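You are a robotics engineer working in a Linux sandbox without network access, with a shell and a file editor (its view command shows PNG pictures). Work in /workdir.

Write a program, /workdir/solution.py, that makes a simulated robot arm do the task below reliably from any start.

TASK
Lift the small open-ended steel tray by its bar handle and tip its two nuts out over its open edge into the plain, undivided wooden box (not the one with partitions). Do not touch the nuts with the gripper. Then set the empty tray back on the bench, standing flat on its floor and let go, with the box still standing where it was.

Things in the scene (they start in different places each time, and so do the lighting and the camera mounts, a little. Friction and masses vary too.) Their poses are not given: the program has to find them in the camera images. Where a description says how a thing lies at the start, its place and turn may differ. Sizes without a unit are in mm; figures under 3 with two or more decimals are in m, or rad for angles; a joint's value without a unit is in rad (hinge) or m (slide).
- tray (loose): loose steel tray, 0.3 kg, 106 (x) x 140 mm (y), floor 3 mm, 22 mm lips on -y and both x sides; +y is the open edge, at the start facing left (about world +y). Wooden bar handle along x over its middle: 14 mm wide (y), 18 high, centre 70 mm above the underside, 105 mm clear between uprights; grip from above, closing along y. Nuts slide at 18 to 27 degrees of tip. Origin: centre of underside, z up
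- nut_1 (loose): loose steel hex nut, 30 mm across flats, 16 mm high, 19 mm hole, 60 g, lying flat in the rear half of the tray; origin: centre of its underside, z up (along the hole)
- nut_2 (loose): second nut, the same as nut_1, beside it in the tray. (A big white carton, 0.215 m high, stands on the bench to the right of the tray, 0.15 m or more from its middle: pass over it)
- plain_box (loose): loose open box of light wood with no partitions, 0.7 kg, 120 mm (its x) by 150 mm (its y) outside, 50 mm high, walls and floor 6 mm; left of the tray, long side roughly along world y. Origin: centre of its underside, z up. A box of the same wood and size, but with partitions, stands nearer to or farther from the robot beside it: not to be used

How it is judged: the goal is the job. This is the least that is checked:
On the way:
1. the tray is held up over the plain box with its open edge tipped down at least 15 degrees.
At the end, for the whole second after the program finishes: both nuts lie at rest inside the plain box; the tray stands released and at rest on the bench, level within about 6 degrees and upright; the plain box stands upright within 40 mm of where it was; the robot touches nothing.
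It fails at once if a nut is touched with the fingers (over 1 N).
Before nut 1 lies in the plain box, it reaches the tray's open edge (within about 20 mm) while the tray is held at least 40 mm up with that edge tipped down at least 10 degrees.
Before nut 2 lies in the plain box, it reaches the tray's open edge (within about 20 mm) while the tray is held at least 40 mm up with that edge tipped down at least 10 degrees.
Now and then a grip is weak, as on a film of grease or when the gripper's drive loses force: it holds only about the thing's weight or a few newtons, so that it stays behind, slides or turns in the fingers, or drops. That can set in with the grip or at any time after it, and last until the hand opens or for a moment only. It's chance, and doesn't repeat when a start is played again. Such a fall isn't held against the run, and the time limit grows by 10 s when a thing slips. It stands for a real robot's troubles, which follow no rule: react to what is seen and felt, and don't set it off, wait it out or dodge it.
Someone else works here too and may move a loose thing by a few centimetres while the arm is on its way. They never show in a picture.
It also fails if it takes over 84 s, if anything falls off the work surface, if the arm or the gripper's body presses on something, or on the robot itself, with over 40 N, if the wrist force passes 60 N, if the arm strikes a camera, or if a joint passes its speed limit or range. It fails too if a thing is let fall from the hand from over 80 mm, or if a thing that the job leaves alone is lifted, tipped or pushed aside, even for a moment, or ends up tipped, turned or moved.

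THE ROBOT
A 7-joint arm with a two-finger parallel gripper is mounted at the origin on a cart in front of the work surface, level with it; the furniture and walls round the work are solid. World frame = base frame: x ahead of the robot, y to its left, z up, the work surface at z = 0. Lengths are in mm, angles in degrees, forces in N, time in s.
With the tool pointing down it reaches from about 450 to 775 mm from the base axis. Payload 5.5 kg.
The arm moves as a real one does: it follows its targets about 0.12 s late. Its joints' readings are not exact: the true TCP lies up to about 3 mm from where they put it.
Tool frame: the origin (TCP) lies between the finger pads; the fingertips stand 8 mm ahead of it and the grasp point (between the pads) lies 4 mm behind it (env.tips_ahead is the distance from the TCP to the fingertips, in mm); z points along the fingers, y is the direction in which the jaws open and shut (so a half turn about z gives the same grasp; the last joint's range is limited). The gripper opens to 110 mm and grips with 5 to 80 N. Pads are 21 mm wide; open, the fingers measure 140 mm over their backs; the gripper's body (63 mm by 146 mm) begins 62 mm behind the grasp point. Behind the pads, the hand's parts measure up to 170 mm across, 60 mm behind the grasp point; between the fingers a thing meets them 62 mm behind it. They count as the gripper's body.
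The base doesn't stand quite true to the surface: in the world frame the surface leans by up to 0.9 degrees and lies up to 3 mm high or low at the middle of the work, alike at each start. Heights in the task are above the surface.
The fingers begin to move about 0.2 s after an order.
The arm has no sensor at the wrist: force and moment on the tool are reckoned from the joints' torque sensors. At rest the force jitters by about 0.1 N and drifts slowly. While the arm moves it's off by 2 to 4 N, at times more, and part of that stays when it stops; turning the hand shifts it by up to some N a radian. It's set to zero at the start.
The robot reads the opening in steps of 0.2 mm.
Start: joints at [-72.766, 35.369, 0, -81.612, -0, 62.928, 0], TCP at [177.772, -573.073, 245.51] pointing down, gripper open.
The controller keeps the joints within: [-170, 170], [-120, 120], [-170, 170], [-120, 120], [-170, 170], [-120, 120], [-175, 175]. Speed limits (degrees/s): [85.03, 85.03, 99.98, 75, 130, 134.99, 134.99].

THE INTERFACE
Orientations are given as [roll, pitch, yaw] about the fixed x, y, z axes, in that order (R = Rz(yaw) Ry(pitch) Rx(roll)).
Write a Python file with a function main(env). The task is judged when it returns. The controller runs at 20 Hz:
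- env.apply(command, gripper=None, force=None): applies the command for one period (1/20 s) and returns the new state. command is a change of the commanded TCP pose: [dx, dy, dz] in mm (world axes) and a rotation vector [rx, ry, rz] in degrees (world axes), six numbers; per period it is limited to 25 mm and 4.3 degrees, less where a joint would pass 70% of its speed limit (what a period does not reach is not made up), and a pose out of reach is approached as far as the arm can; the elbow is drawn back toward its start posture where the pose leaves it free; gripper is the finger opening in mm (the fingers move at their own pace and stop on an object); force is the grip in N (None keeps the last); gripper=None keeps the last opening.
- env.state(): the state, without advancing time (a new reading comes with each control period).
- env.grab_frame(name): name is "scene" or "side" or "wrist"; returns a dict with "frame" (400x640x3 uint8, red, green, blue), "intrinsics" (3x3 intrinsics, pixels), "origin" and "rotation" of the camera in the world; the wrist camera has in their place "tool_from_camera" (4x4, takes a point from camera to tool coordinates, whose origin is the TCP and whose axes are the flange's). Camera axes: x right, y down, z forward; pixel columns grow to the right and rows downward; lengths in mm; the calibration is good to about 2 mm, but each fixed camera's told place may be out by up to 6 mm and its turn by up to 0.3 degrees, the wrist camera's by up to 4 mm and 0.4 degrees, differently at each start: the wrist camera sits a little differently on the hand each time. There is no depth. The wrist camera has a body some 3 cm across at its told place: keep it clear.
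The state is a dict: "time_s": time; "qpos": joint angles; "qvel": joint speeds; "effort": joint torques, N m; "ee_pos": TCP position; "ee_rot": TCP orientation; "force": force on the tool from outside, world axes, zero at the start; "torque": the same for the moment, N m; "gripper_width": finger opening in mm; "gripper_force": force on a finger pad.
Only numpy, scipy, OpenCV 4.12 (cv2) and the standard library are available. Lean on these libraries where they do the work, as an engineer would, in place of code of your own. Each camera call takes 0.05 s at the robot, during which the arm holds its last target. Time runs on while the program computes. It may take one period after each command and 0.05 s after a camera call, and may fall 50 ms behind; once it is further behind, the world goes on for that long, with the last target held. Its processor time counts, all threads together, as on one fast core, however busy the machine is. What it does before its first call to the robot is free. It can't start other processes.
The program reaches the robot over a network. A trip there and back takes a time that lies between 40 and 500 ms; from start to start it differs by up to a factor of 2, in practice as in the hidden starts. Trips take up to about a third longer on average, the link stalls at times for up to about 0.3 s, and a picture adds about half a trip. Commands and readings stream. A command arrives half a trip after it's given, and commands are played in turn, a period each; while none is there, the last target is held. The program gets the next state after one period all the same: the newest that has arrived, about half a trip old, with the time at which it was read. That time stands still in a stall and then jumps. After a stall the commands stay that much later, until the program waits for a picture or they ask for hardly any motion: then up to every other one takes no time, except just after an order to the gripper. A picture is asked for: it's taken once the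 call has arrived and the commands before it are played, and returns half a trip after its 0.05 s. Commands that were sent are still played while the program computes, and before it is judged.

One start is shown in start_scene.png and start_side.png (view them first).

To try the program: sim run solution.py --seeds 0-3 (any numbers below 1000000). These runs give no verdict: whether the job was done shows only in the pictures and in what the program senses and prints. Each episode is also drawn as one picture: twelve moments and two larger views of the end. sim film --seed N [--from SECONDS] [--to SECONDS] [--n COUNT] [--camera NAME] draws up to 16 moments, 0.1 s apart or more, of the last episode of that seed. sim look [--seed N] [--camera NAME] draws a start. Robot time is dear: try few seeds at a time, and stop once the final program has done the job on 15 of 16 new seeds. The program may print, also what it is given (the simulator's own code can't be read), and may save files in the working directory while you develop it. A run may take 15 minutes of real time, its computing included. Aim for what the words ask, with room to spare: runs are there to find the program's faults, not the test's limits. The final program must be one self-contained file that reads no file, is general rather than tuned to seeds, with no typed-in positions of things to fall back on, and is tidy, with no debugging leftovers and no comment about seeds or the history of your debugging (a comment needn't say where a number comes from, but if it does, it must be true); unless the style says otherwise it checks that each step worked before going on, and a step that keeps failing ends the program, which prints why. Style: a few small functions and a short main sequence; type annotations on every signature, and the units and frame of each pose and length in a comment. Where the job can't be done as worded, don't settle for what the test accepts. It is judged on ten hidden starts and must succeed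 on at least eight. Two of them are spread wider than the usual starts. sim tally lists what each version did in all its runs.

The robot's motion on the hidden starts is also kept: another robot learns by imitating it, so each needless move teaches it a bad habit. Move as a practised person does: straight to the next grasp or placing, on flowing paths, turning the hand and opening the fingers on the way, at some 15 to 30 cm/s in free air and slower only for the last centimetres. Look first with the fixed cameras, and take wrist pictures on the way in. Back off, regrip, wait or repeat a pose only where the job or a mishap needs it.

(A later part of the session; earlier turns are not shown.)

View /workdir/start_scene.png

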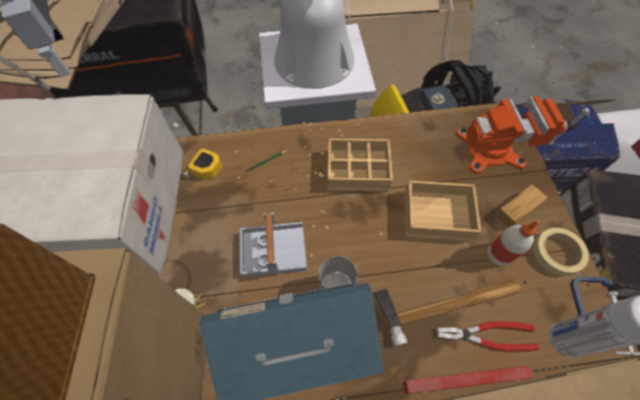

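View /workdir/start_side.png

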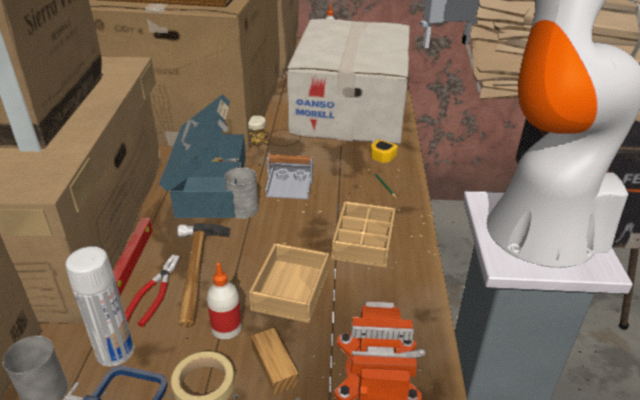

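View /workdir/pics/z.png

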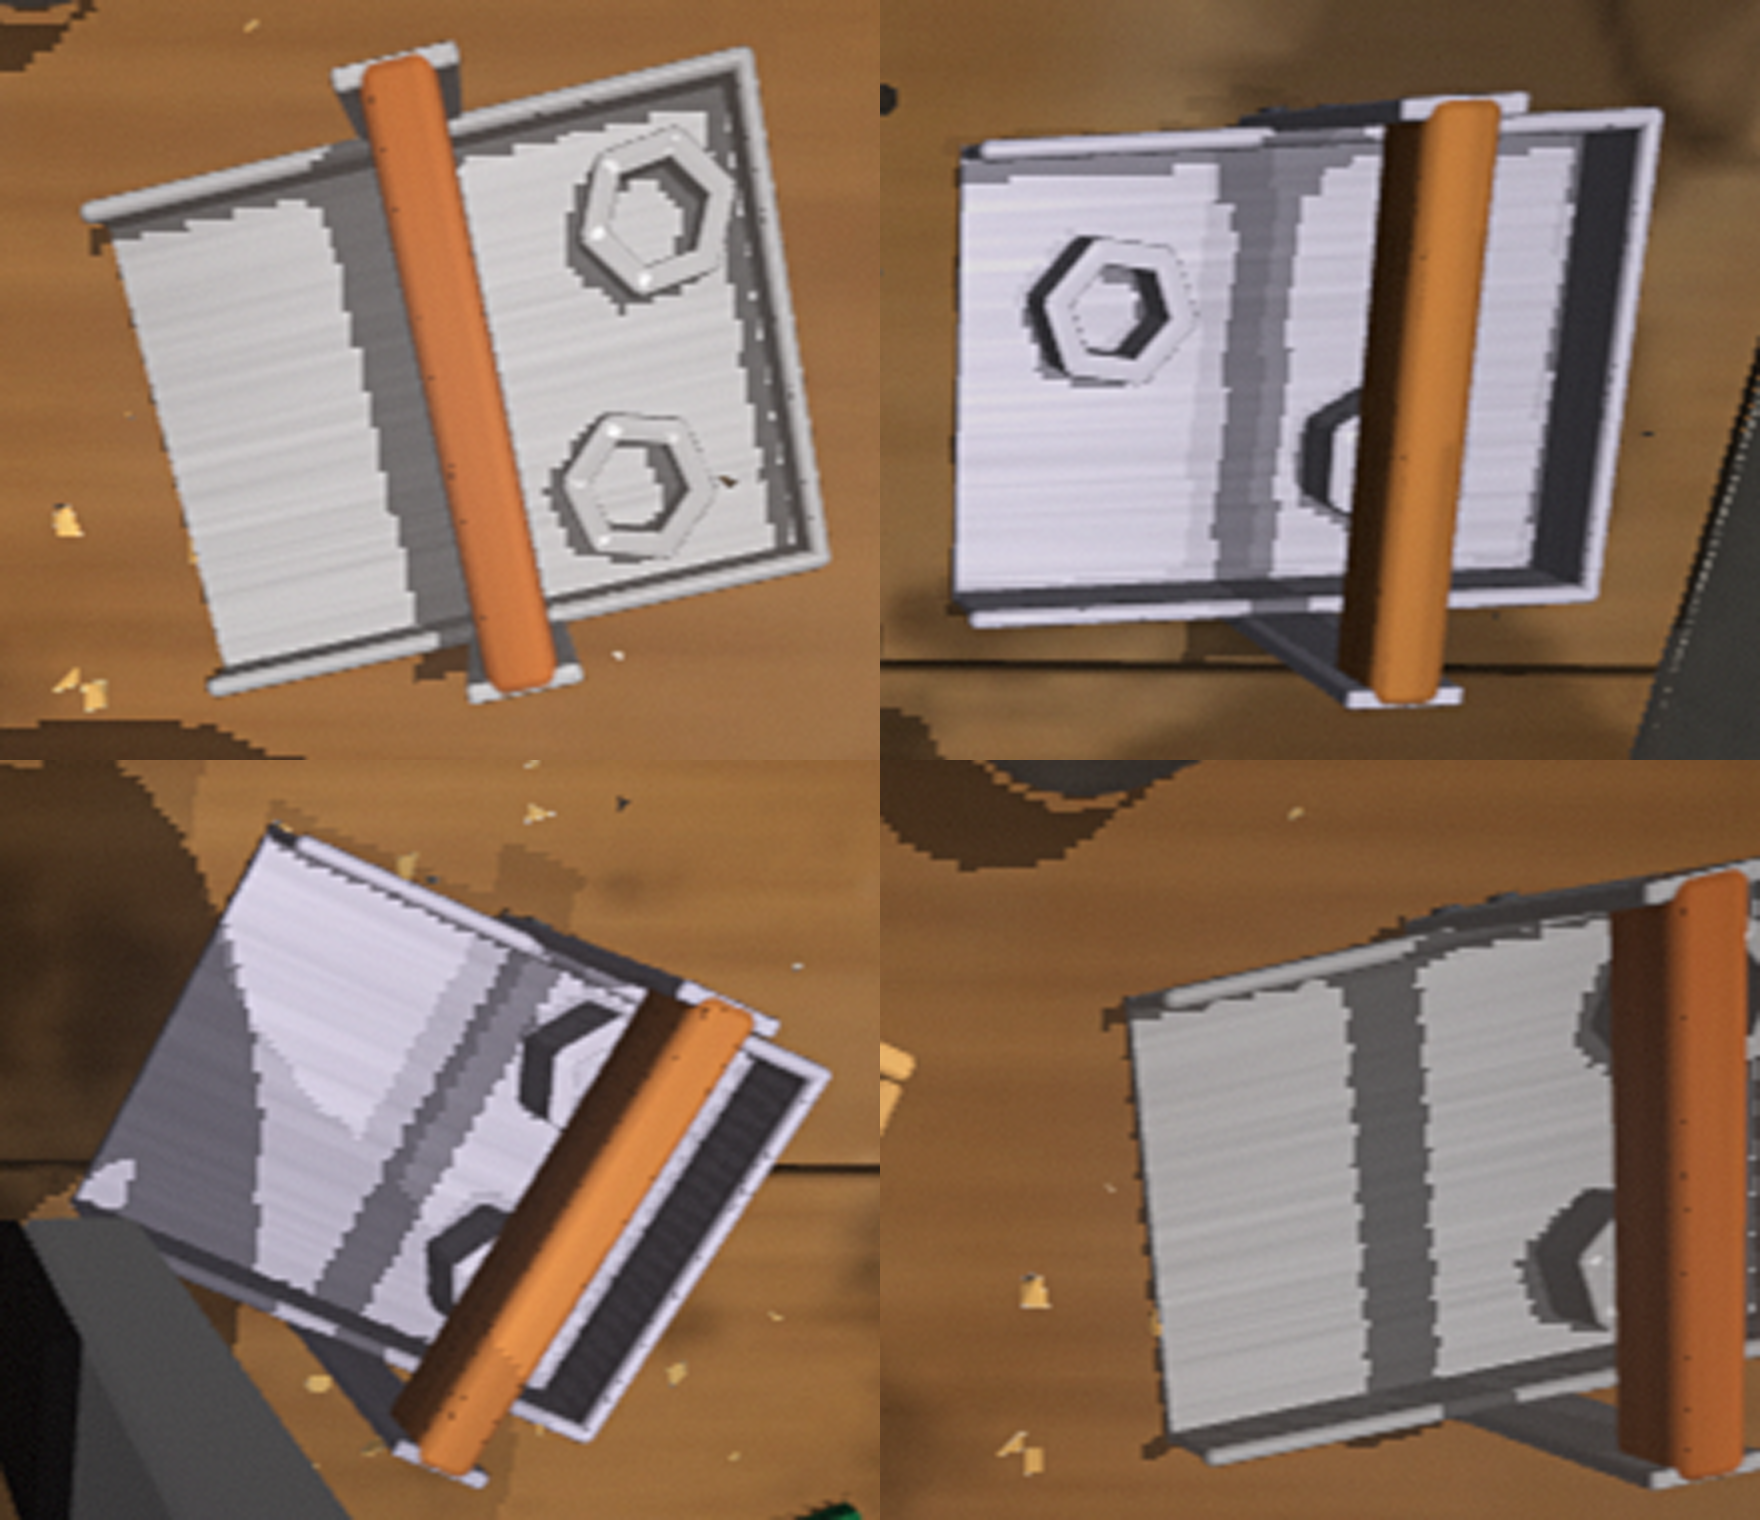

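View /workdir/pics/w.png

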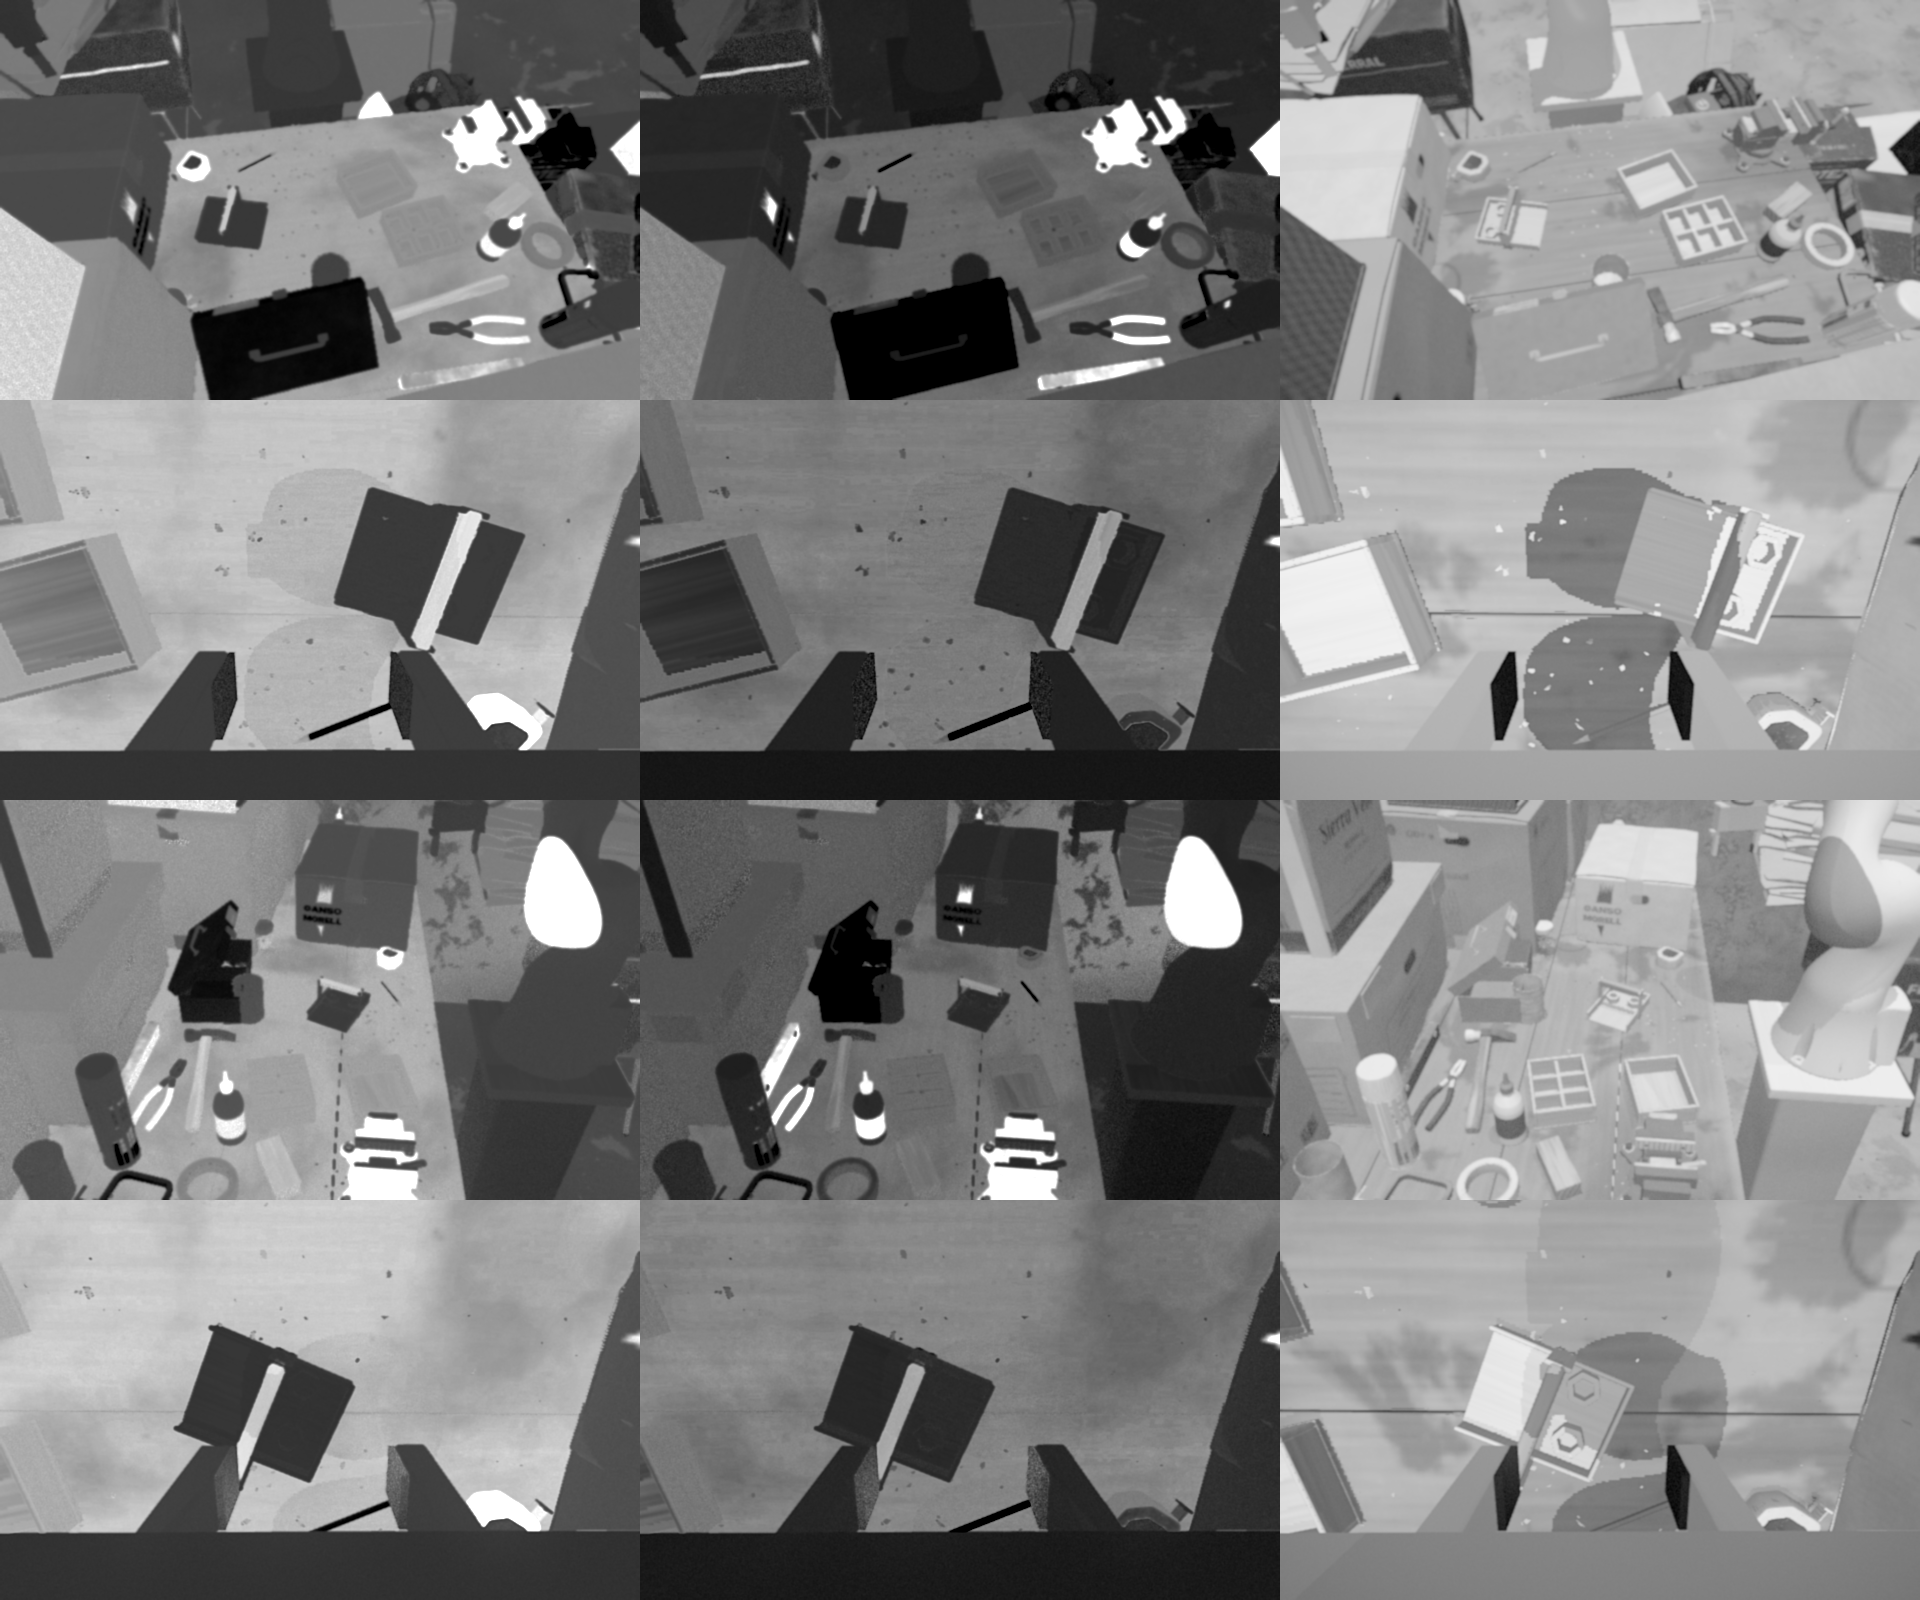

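```bash
cd /workdir; cat > vision.py <<'E'
"""Tip the two nuts out of the steel tray into the plain box and put the tray back.

Lengths are in mm, angles in degrees, forces in N. A pose is a 4x4 matrix that takes
points from a thing's own frame to the world (base) frame, unless it is said otherwise.
"""
from collections.abc import Callable, Sequence
from dataclasses import dataclass
from itertools import combinations, product
from typing import Any

import cv2
import numpy as np
from scipy import ndimage, optimize
from scipy.spatial.transform import Rotation

cv2.setNumThreads(1)
Array = np.ndarray


def block(x: Sequence[float], y: Sequence[float], z: Sequence[float]) -> Array:
    """The 8 corners of a cuboid with these extents (mm, in its owner's frame)."""
    return np.array(list(product(x, y, z)), float)


# Tray frame, mm: floor, three lips and two uprights; the wooden handle.
TRAY_STEEL = [block((-53, 53), (-70, 70), (0, 3)), block((-53, 53), (-70, -67), (0, 22)),
              block((-53, -50), (-70, 70), (0, 22)), block((50, 53), (-70, 70), (0, 22)),
              block((-56.5, -52.5), (-12, 12), (0, 78)), block((52.5, 56.5), (-12, 12), (0, 78))]
TRAY_HANDLE = block((-54, 54), (-7, 7), (61, 79))
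TRAY_HALF = (53.0, 70.0)             # mm, half size along the tray's x and y
BOX_HALF = (60.0, 75.0)              # mm, half outer size along the box's x and y
BOX_HEIGHT, BOX_WALL = 50.0, 6.0     # mm

CELL = 2.0                           # mm per cell of a map seen from above
WORK_AREA = (220.0, 820.0, -420.0, 420.0)   # world x and y range searched, mm
STEEL_WARMTH = 0.22                  # log(red / blue) lies below this on steel, above on wood


# ---------------------------------------------------------------- geometry

def pose(xyz: Sequence[float] = (0, 0, 0), rpy: Sequence[float] = (0, 0, 0)) -> Array:
    """Pose from a position (mm) and roll, pitch, yaw (degrees)."""
    result = np.eye(4)
    result[:3, :3] = Rotation.from_euler("xyz", rpy, degrees=True).as_matrix()
    result[:3, 3] = xyz
    return result


def angles(frame: Array) -> Array:
    """Roll, pitch and yaw of a pose, degrees."""
    return Rotation.from_matrix(frame[:3, :3]).as_euler("xyz", degrees=True)


def transform(frame: Array, points: Array) -> Array:
    """Points (n x 3, mm) given in `frame`, expressed in that frame's parent."""
    return points @ frame[:3, :3].T + frame[:3, 3]


def lean(frame: Array) -> float:
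    """Angle between a pose's z axis and the vertical, degrees."""
    return float(np.degrees(np.arccos(np.clip(frame[2, 2], -1, 1))))


def gap(first: Array, second: Array) -> float:
    """Horizontal distance between two poses, mm."""
    return float(np.linalg.norm(first[:2, 3] - second[:2, 3]))


# ---------------------------------------------------------------- pictures

class View:
    """A calibrated picture, sorted into steel (+1), not steel (-1) and hidden by the hand (0)."""

    def __init__(self, shot: dict[str, Any], tcp: Array, opening: float) -> None:
        """`tcp` is the tool's world pose and `opening` the fingers' (mm) as it was taken."""
        on_wrist = "tool_from_camera" in shot
        camera = tcp @ shot["tool_from_camera"] if on_wrist else pose(shot["origin"], shot["rotation"])
        self.matrix = shot["intrinsics"] @ np.linalg.inv(camera)[:3]    # world mm to pixels
        self.log = np.log(cv2.GaussianBlur(shot["frame"].astype(np.float32), (0, 0), 0.7) + 4)
        self.clear = np.ones(self.log.shape[:2], np.float32)
        if on_wrist:
            for part in hand_parts(opening):
                self.paint(self.clear, transform(tcp, part), 0)
        warmth = self.log[..., 0] - self.log[..., 2]
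        self.steel = np.clip((STEEL_WARMTH - warmth) / 0.15, -1, 1) * self.clear

    def project(self, points: Array) -> Array:
        """Pixels (n x 2) of world points (n x 3, mm)."""
        pixels = points @ self.matrix[:, :3].T + self.matrix[:, 3]
        return pixels[:, :2] / pixels[:, 2:]

    def paint(self, image: Array, corners: Array, value: float) -> None:
        """Fill the outline of a convex solid, given by its world corners (mm)."""
        hull = cv2.convexHull(np.round(self.project(corners) * 16).astype(np.int32))
        cv2.fillConvexPoly(image, hull, value, shift=4)

    def from_above(self, image: Array, area: Sequence[float], height: float) -> Array:
        """`image` laid on the plane z = `height` over a world area (mm); rows along x, columns along y."""
        world_from_cell = np.array([[0, CELL, area[0]], [CELL, 0, area[2]], [0, 0, height], [0, 0, 1]])
        size = (int((area[3] - area[2]) / CELL), int((area[1] - area[0]) / CELL))
        return cv2.warpPerspective(image, self.matrix @ world_from_cell, size,
                                   flags=cv2.INTER_LINEAR | cv2.WARP_INVERSE_MAP)


def hand_parts(opening: float) -> list[Array]:
    """Convex solids (tool frame, mm) round the gripper's body and fingers, with a margin."""
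    inner = opening / 2 - 5
    finger = np.vstack([block((-16, 16), (inner, inner + 19), (12, 12)),
                        block((-19, 19), (inner, inner + 27), (-70, -70))])
    return [block((-37, 37), (-90, 90), (-95, -62)), finger, finger * (1, -1, 1)]


def sample(image: Array, pixels: Array) -> Array:
    """Interpolated values at pixels (... x 2, column then row); zero outside the image."""
    return ndimage.map_coordinates(image, [pixels[..., 1], pixels[..., 0]], order=1)


# ---------------------------------------------------------------- finding things on the bench

def inside(x: Array, y: Array, half: Sequence[float], grow: float = 0.0) -> Array:
    """1 within a centred rectangle of this half size, grown by `grow`, else 0 (mm, soft edge)."""
    depth = np.minimum(half[0] - np.abs(x), half[1] - np.abs(y)) + grow
    return np.clip(depth / CELL + 0.5, 0, 1)


def rim_pattern(x: Array, y: Array) -> Array:
    """The top of a box's walls, at x, y in the box frame (mm)."""
    return inside(x, y, BOX_HALF) - inside(x, y, BOX_HALF, -BOX_WALL)


def partition_pattern(x: Array, y: Array) -> Array:
    """The top of the other box's partitions, at x, y in the box frame (mm)."""
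    return np.maximum(inside(x, y, (2.5, 60)), inside(x, np.abs(y) - 23.5, (45, 2.5)))


def tray_pattern(x: Array, y: Array) -> Array:
    """Steel within the tray's outline and none round it, at x, y in the tray frame (mm)."""
    return 2 * inside(x, y, TRAY_HALF) - inside(x, y, TRAY_HALF, 20)


def match(plan: Array, pattern: Callable[[Array, Array], Array], yaws: Array) -> Array:
    """How well `pattern` fits a map at each world yaw (degrees), row and column."""
    x, y = np.mgrid[-57:58, -57:58].astype(np.float32) * CELL
    scores = []
    for yaw in np.radians(yaws):
        kernel = pattern(x * np.cos(yaw) + y * np.sin(yaw), y * np.cos(yaw) - x * np.sin(yaw))
        kernel = (kernel / np.abs(kernel).sum()).astype(np.float32)
        scores.append(cv2.filter2D(plan, -1, kernel, borderType=cv2.BORDER_CONSTANT))
    return np.array(scores)


def best_match(scores: Array, area: Sequence[float], yaws: Array, height: float = 0.0) -> tuple[Array, float]:
    """World pose, standing at z = `height` (mm), and score of the highest match."""
    turn, row, column = np.unravel_index(np.argmax(scores), scores.shape)
    found = pose((area[0] + row * CELL, area[2] + column * CELL, height), (0, 0, yaws[turn]))
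    return found, float(scores[turn, row, column])


def area_round(frame: Array, reach: float) -> tuple[float, float, float, float]:
    """World x and y range (mm) within `reach` of a pose."""
    x, y = frame[:2, 3]
    return x - reach, x + reach, y - reach, y + reach


def ridges(view: View, area: Sequence[float], height: float) -> Array:
    """Map of narrow bright strips of wood at z = `height` (mm), as strong in shadow as in light."""
    plan = view.from_above(view.log[..., 1:].mean(axis=2), area, height)
    wood = view.from_above((view.steel < 0).astype(np.float32), area, height)
    slope = np.array(np.gradient(plan)) * (cv2.erode(wood, np.ones((3, 3))) > 0.99)
    slope /= np.hypot(*slope) + 0.06
    return -(np.gradient(slope[0], axis=0) + np.gradient(slope[1], axis=1))


def spot_tray(views: Sequence[View], area: Sequence[float], yaws: Array) -> tuple[Array, float]:
    """Rough world pose of the tray, taken to stand flat, and its score (up to 1)."""
    plan = np.mean([view.from_above(view.steel, area, 12) for view in views], axis=0)
    return best_match(match(plan, tray_pattern, yaws), area, yaws)


def spot_boxes(views: Sequence[View]) -> list[tuple[Array, float, float]]:
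    yaws = np.arange(-45, 46, 3.0)
    plans = [ridges(view, WORK_AREA, BOX_HEIGHT) for view in views]
    rims = [match(plan, rim_pattern, yaws) for plan in plans]
    both = np.mean([[cv2.dilate(layer, np.ones((7, 7))) for layer in rim] for rim in rims], axis=0)
    rows, columns = np.indices(both.shape[1:])
    boxes = []
    for _ in range(3):
        turn, row, column = np.unravel_index(np.argmax(both), both.shape)
        distance = np.hypot(rows - row, columns - column) * CELL
        yaw = yaws[turn:turn + 1]
        places, parts = [], []
        for plan, rim in zip(plans, rims):
            near = np.where(distance < 10, rim[turn], -1)[None]
            places.append(best_match(near, WORK_AREA, yaw)[0])
            parts.append(match(plan, partition_pattern, yaw).flat[np.argmax(near)])
        boxes.append((np.mean(places, axis=0), float(both[turn, row, column]), float(np.mean(parts))))
        both[:, distance < 110] = -1
    return boxes


# ---------------------------------------------------------------- the tray's pose in full

def edge_samples(solids: Sequence[Array]) -> tuple[Array, Array]:
    """Points about 6 mm apart on the cuboids' edges, and the edges' directions (owner's frame)."""
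    points, directions = [], []
    for a, b in (pair for solid in solids for pair in combinations(solid, 2)):
        count = int(np.linalg.norm(b - a) / 6)
        if np.count_nonzero(b - a) == 1 and count > 1:
            points += [a + (b - a) * (i + 0.5) / count for i in range(count)]
            directions += [(b - a) / np.linalg.norm(b - a)] * count
    return np.array(points), np.array(directions)


EDGE_POINTS, EDGE_DIRECTIONS = edge_samples([*TRAY_STEEL, TRAY_HANDLE])


def draw_tray(view: View, tray: Array) -> Array:
    """What `view.steel` would be with the tray at this world pose and nothing else of steel."""
    image = np.full(view.steel.shape, -1, np.float32)
    for solid in TRAY_STEEL:
        view.paint(image, transform(tray, solid), 1)
    view.paint(image, transform(tray, TRAY_HANDLE), -1)
    return image * view.clear


def match_outline(view: View, tray: Array, reach: int) -> tuple[Array, Array, Array]:
    """Pair the steel's expected outline with the one seen, within `reach` pixels.

    Returns outline points (tray frame, mm), their outward normals in the picture, and
    how far out the seen outline lies (pixels, nan where there is none).
    """
    pixels = view.project(transform(tray, EDGE_POINTS))
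    along = view.project(transform(tray, EDGE_POINTS + EDGE_DIRECTIONS)) - pixels
    normals = along[:, ::-1] * (1, -1) / (np.linalg.norm(along, axis=1, keepdims=True) + 1e-9)
    drawn = draw_tray(view, tray)
    step = sample(drawn, pixels - 1.5 * normals) - sample(drawn, pixels + 1.5 * normals)
    keep = np.abs(step) > 1.6
    pixels, normals = pixels[keep], normals[keep] * np.sign(step[keep])[:, None]
    offsets = np.arange(-reach, reach + 1)
    seen = sample(view.steel, pixels[:, None] + offsets[:, None] * normals[:, None])
    before, after = seen[:, :-1], seen[:, 1:]
    crossings = np.where((before > 0) & (after < 0), offsets[:-1] + before / (np.abs(before - after) + 1e-9), np.inf)
    nearest = crossings[np.arange(len(crossings)), np.abs(crossings).argmin(axis=1)]
    return EDGE_POINTS[keep], normals, np.where(np.isfinite(nearest), nearest, np.nan)


def nudged(frame: Array, change: Array) -> Array:
    """A pose shifted (mm) and turned (rotation vector, degrees) along its own axes."""
    step = np.eye(4)
    step[:3, :3], step[:3, 3] = cv2.Rodrigues(np.radians(change[3:]))[0], change[:3]
    return frame @ step


def fit_tray(view: View, tray: Array) -> tuple[Array, float]:
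    """Refine the tray's world pose in a wrist picture; also the share of its outline that fits."""
    for reach in (40, 30, 20, 12, 6, 4):
        points, normals, offsets = match_outline(view, tray, reach)
        found = ~np.isnan(offsets)
        if found.sum() < 20:
            return tray, 0.0
        points, normals = points[found], normals[found]
        targets = view.project(transform(tray, points)) + offsets[found, None] * normals

        def misfit(change: Array) -> Array:
            errors = view.project(transform(nudged(tray, change), points)) - targets
            return np.r_[(errors * normals).sum(axis=1), 0.3 * change]

        tray = nudged(tray, optimize.least_squares(misfit, np.zeros(6), loss="soft_l1", f_scale=reach / 8, max_nfev=5).x)
    return tray, float(np.mean(np.abs(match_outline(view, tray, 4)[2]) < 2))
E
cat > t1.py <<'E'
import glob,pickle,time
from vision import *
np.set_printoptions(precision=1,suppress=True,linewidth=170)
def V(f): s=f['state']; return View(f,pose(s['ee_pos'],s['ee_rot']),s['gripper_width'])
rows=[]
def desc(T): return np.r_[T[:3,3],angles(T)]
for f in sorted(glob.glob('data/cap_*')):
    s,l=pickle.load(open(f,'rb')); t0=time.process_time()
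    vs=[V(s[0]),V(s[1])]
    T,sc=spot_tray(vs,WORK_AREA,np.arange(-48,49,6.)); t1=time.process_time()
    B=spot_boxes(vs); t2=time.process_time()
    print('tray',desc(T),round(sc,2),'t',round(t1-t0,2),round(t2-t1,2))
    for b in B: print('   box',desc(b[0]),'%.2f %.2f'%b[1:])
    w=V(s[3]); T2,sc=spot_tray([w],area_round(T,170),angles(T)[2]+np.arange(-30,31,6.)); t3=time.process_time()
    T3,q=fit_tray(w,T2); print('   wrist',desc(T2),round(sc,2),desc(T3),round(q,2),round(t3-t2,2),round(time.process_time()-t3,2))
    im=s[3]['frame'].copy(); d=draw_tray(w,T3); im[cv2.Canny(((d+1)*100).astype(np.uint8),50,100)>0]=(0,255,0)
    w2=V(s[4]); im2=s[4]['frame'].copy()
    for b in B[:2]:
        A=area_round(b[0],160); ys=angles(b[0])[2]+np.arange(-21,22,3.)
        b2,sc=best_match(match(ridges(w2,A,50),rim_pattern,ys),A,ys); print('   wbox',desc(b2),round(sc,2))
        cv2.polylines(im2,[w2.project(transform(b2,block((-60,60),(-75,75),(50,))[[0,1,3,2]])).astype(np.int32)],True,(0,255,0))
    rows.append(np.hstack([im,im2,cv2.cvtColor(((w2.steel+1)*127).astype(np.uint8),cv2.COLOR_GRAY2RGB)])[:,:,::-1])
    for v in vs+[w]:
        d=cv2.erode(draw_tray(v,T3),np.ones((5,5))); wa=v.log[...,0]-v.log[...,2]
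        print('      warmth %.2f'%np.median(wa[d>0]),end='')
    print()
cv2.imwrite('pics/z.png',np.vstack(rows[:5]))
E
python3 t1.py
```

View /workdir/pics/z.png

```text
tray [ 524. -232.    0.    0.    0.  -18.] 0.69 t 0.11 0.44
   box [615. 186.   0.   0.   0.   6.] 0.35 0.25
   box [476. 112.   0.   0.   0.  15.] 0.31 -0.02
   box [367.  81.   0.   0.   0.  15.] 0.14 0.01
   wrist [ 522. -234.    0.    0.    0.  -18.] 0.66 [ 524.4 -230.5    5.    -1.2   -1.4  -15.9] 0.89 0.03 0.02
   wbox [615. 186.   0.   0.   0.   6.] 0.33
   wbox [616. 184.   0.   0.   0.   6.] 0.22
      warmth -0.02      warmth 0.02      warmth -0.01
tray [ 584. -134.    0.    0.    0.   12.] 0.75 t 0.1 0.37
   box [585.  98.   0.   0.   0. -21.] 0.36 0.16
   box [451. 182.   0.   0.   0. -21.] 0.31 -0.02
   box [350. 231.   0.   0.   0. -24.] 0.10 -0.00
   wrist [ 586. -134.    0.    0.    0.   12.] 0.79 [ 586.6 -131.6    2.1   -0.8    0.5   12.2] 0.78 0.03 0.02
   wbox [583. 100.   0.   0.   0. -24.] 0.4
   wbox [583. 100.   0.   0.   0. -24.] 0.24
      warmth -0.00      warmth 0.02      warmth 0.02
tray [ 602. -198.    0.    0.    0.   -6.] 0.69 t 0.08 0.35
   box [390. 223.   0.   0.   0. -12.] 0.27 0.16
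   box [520.  91.   0.   0.   0. -18.] 0.27 -0.02
   box [509. 231.   0.   0.   0. -12.] 0.11 0.00
   wrist [ 596. -208.    0.    0.    0.   -6.] 0.7 [ 597.3 -205.2    3.1   -1.5    1.2   -7.8] 0.92 0.03 0.02
   wbox [518.  81.   0.   0.   0. -18.] 0.13
   wbox [516.  81.   0.   0.   0. -18.] 0.3
      warmth -0.02      warmth -0.01      warmth -0.02
tray [480. -82.   0.   0.   0. -24.] 0.66 t 0.09 0.35
   box [588. 233.   0.   0.   0.  15.] 0.37 0.27
   box [388. 213.   0.   0.   0.  12.] 0.30 0.02
   box [558. 332.   0.   0.   0.  18.] 0.13 0.03
   wrist [488. -84.   0.   0.   0. -24.] 0.73 [486.1 -81.2  -1.8  -0.7  -0.9 -23.1] 0.97 0.03 0.02
   wbox [594. 227.   0.   0.   0.  15.] 0.26
   wbox [482. 211.   0.   0.   0.  15.] 0.12
      warmth -0.02      warmth 0.00      warmth -0.05
tray [ 504. -198.    0.    0.    0.    0.] 0.75 t 0.09 0.4
   box [342. 189.   0.   0.   0. -21.] 0.39 0.26
   box [559.  67.   0.   0.   0.   9.] 0.32 -0.02
   box [447.  48.   0.   0.   0.   9.] 0.12 0.00
   wrist [ 506. -200.    0.    0.    0.    0.] 0.72 [ 506.4 -198.3    0.6   -1.2    0.1   -2.6] 0.93 0.03 0.02
   wbox [438. 267.   0.   0.   0.   0.] 0.09
   wbox [563.  65.   0.   0.   0.   9.] 0.36
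      warmth -0.01      warmth 0.03      warmth -0.00
tray [ 548. -290.    0.    0.    0.    6.] 0.69 t 0.08 0.37
   box [324. 206.   0.   0.   0.   0.] 0.33 0.21
   box [512.  99.   0.   0.   0.   9.] 0.29 -0.02
   box [402.  69.   0.   0.   0.   9.] 0.12 0.00
   wrist [ 546. -290.    0.    0.    0.    6.] 0.61 [ 547.  -287.3    6.4   -0.9   -0.1    2.9] 0.83 0.03 0.02
   wbox [426.  66.   0.   0.   0.   9.] 0.04
   wbox [512.  97.   0.   0.   0.   9.] 0.21
      warmth -0.03      warmth -0.03      warmth -0.05
```

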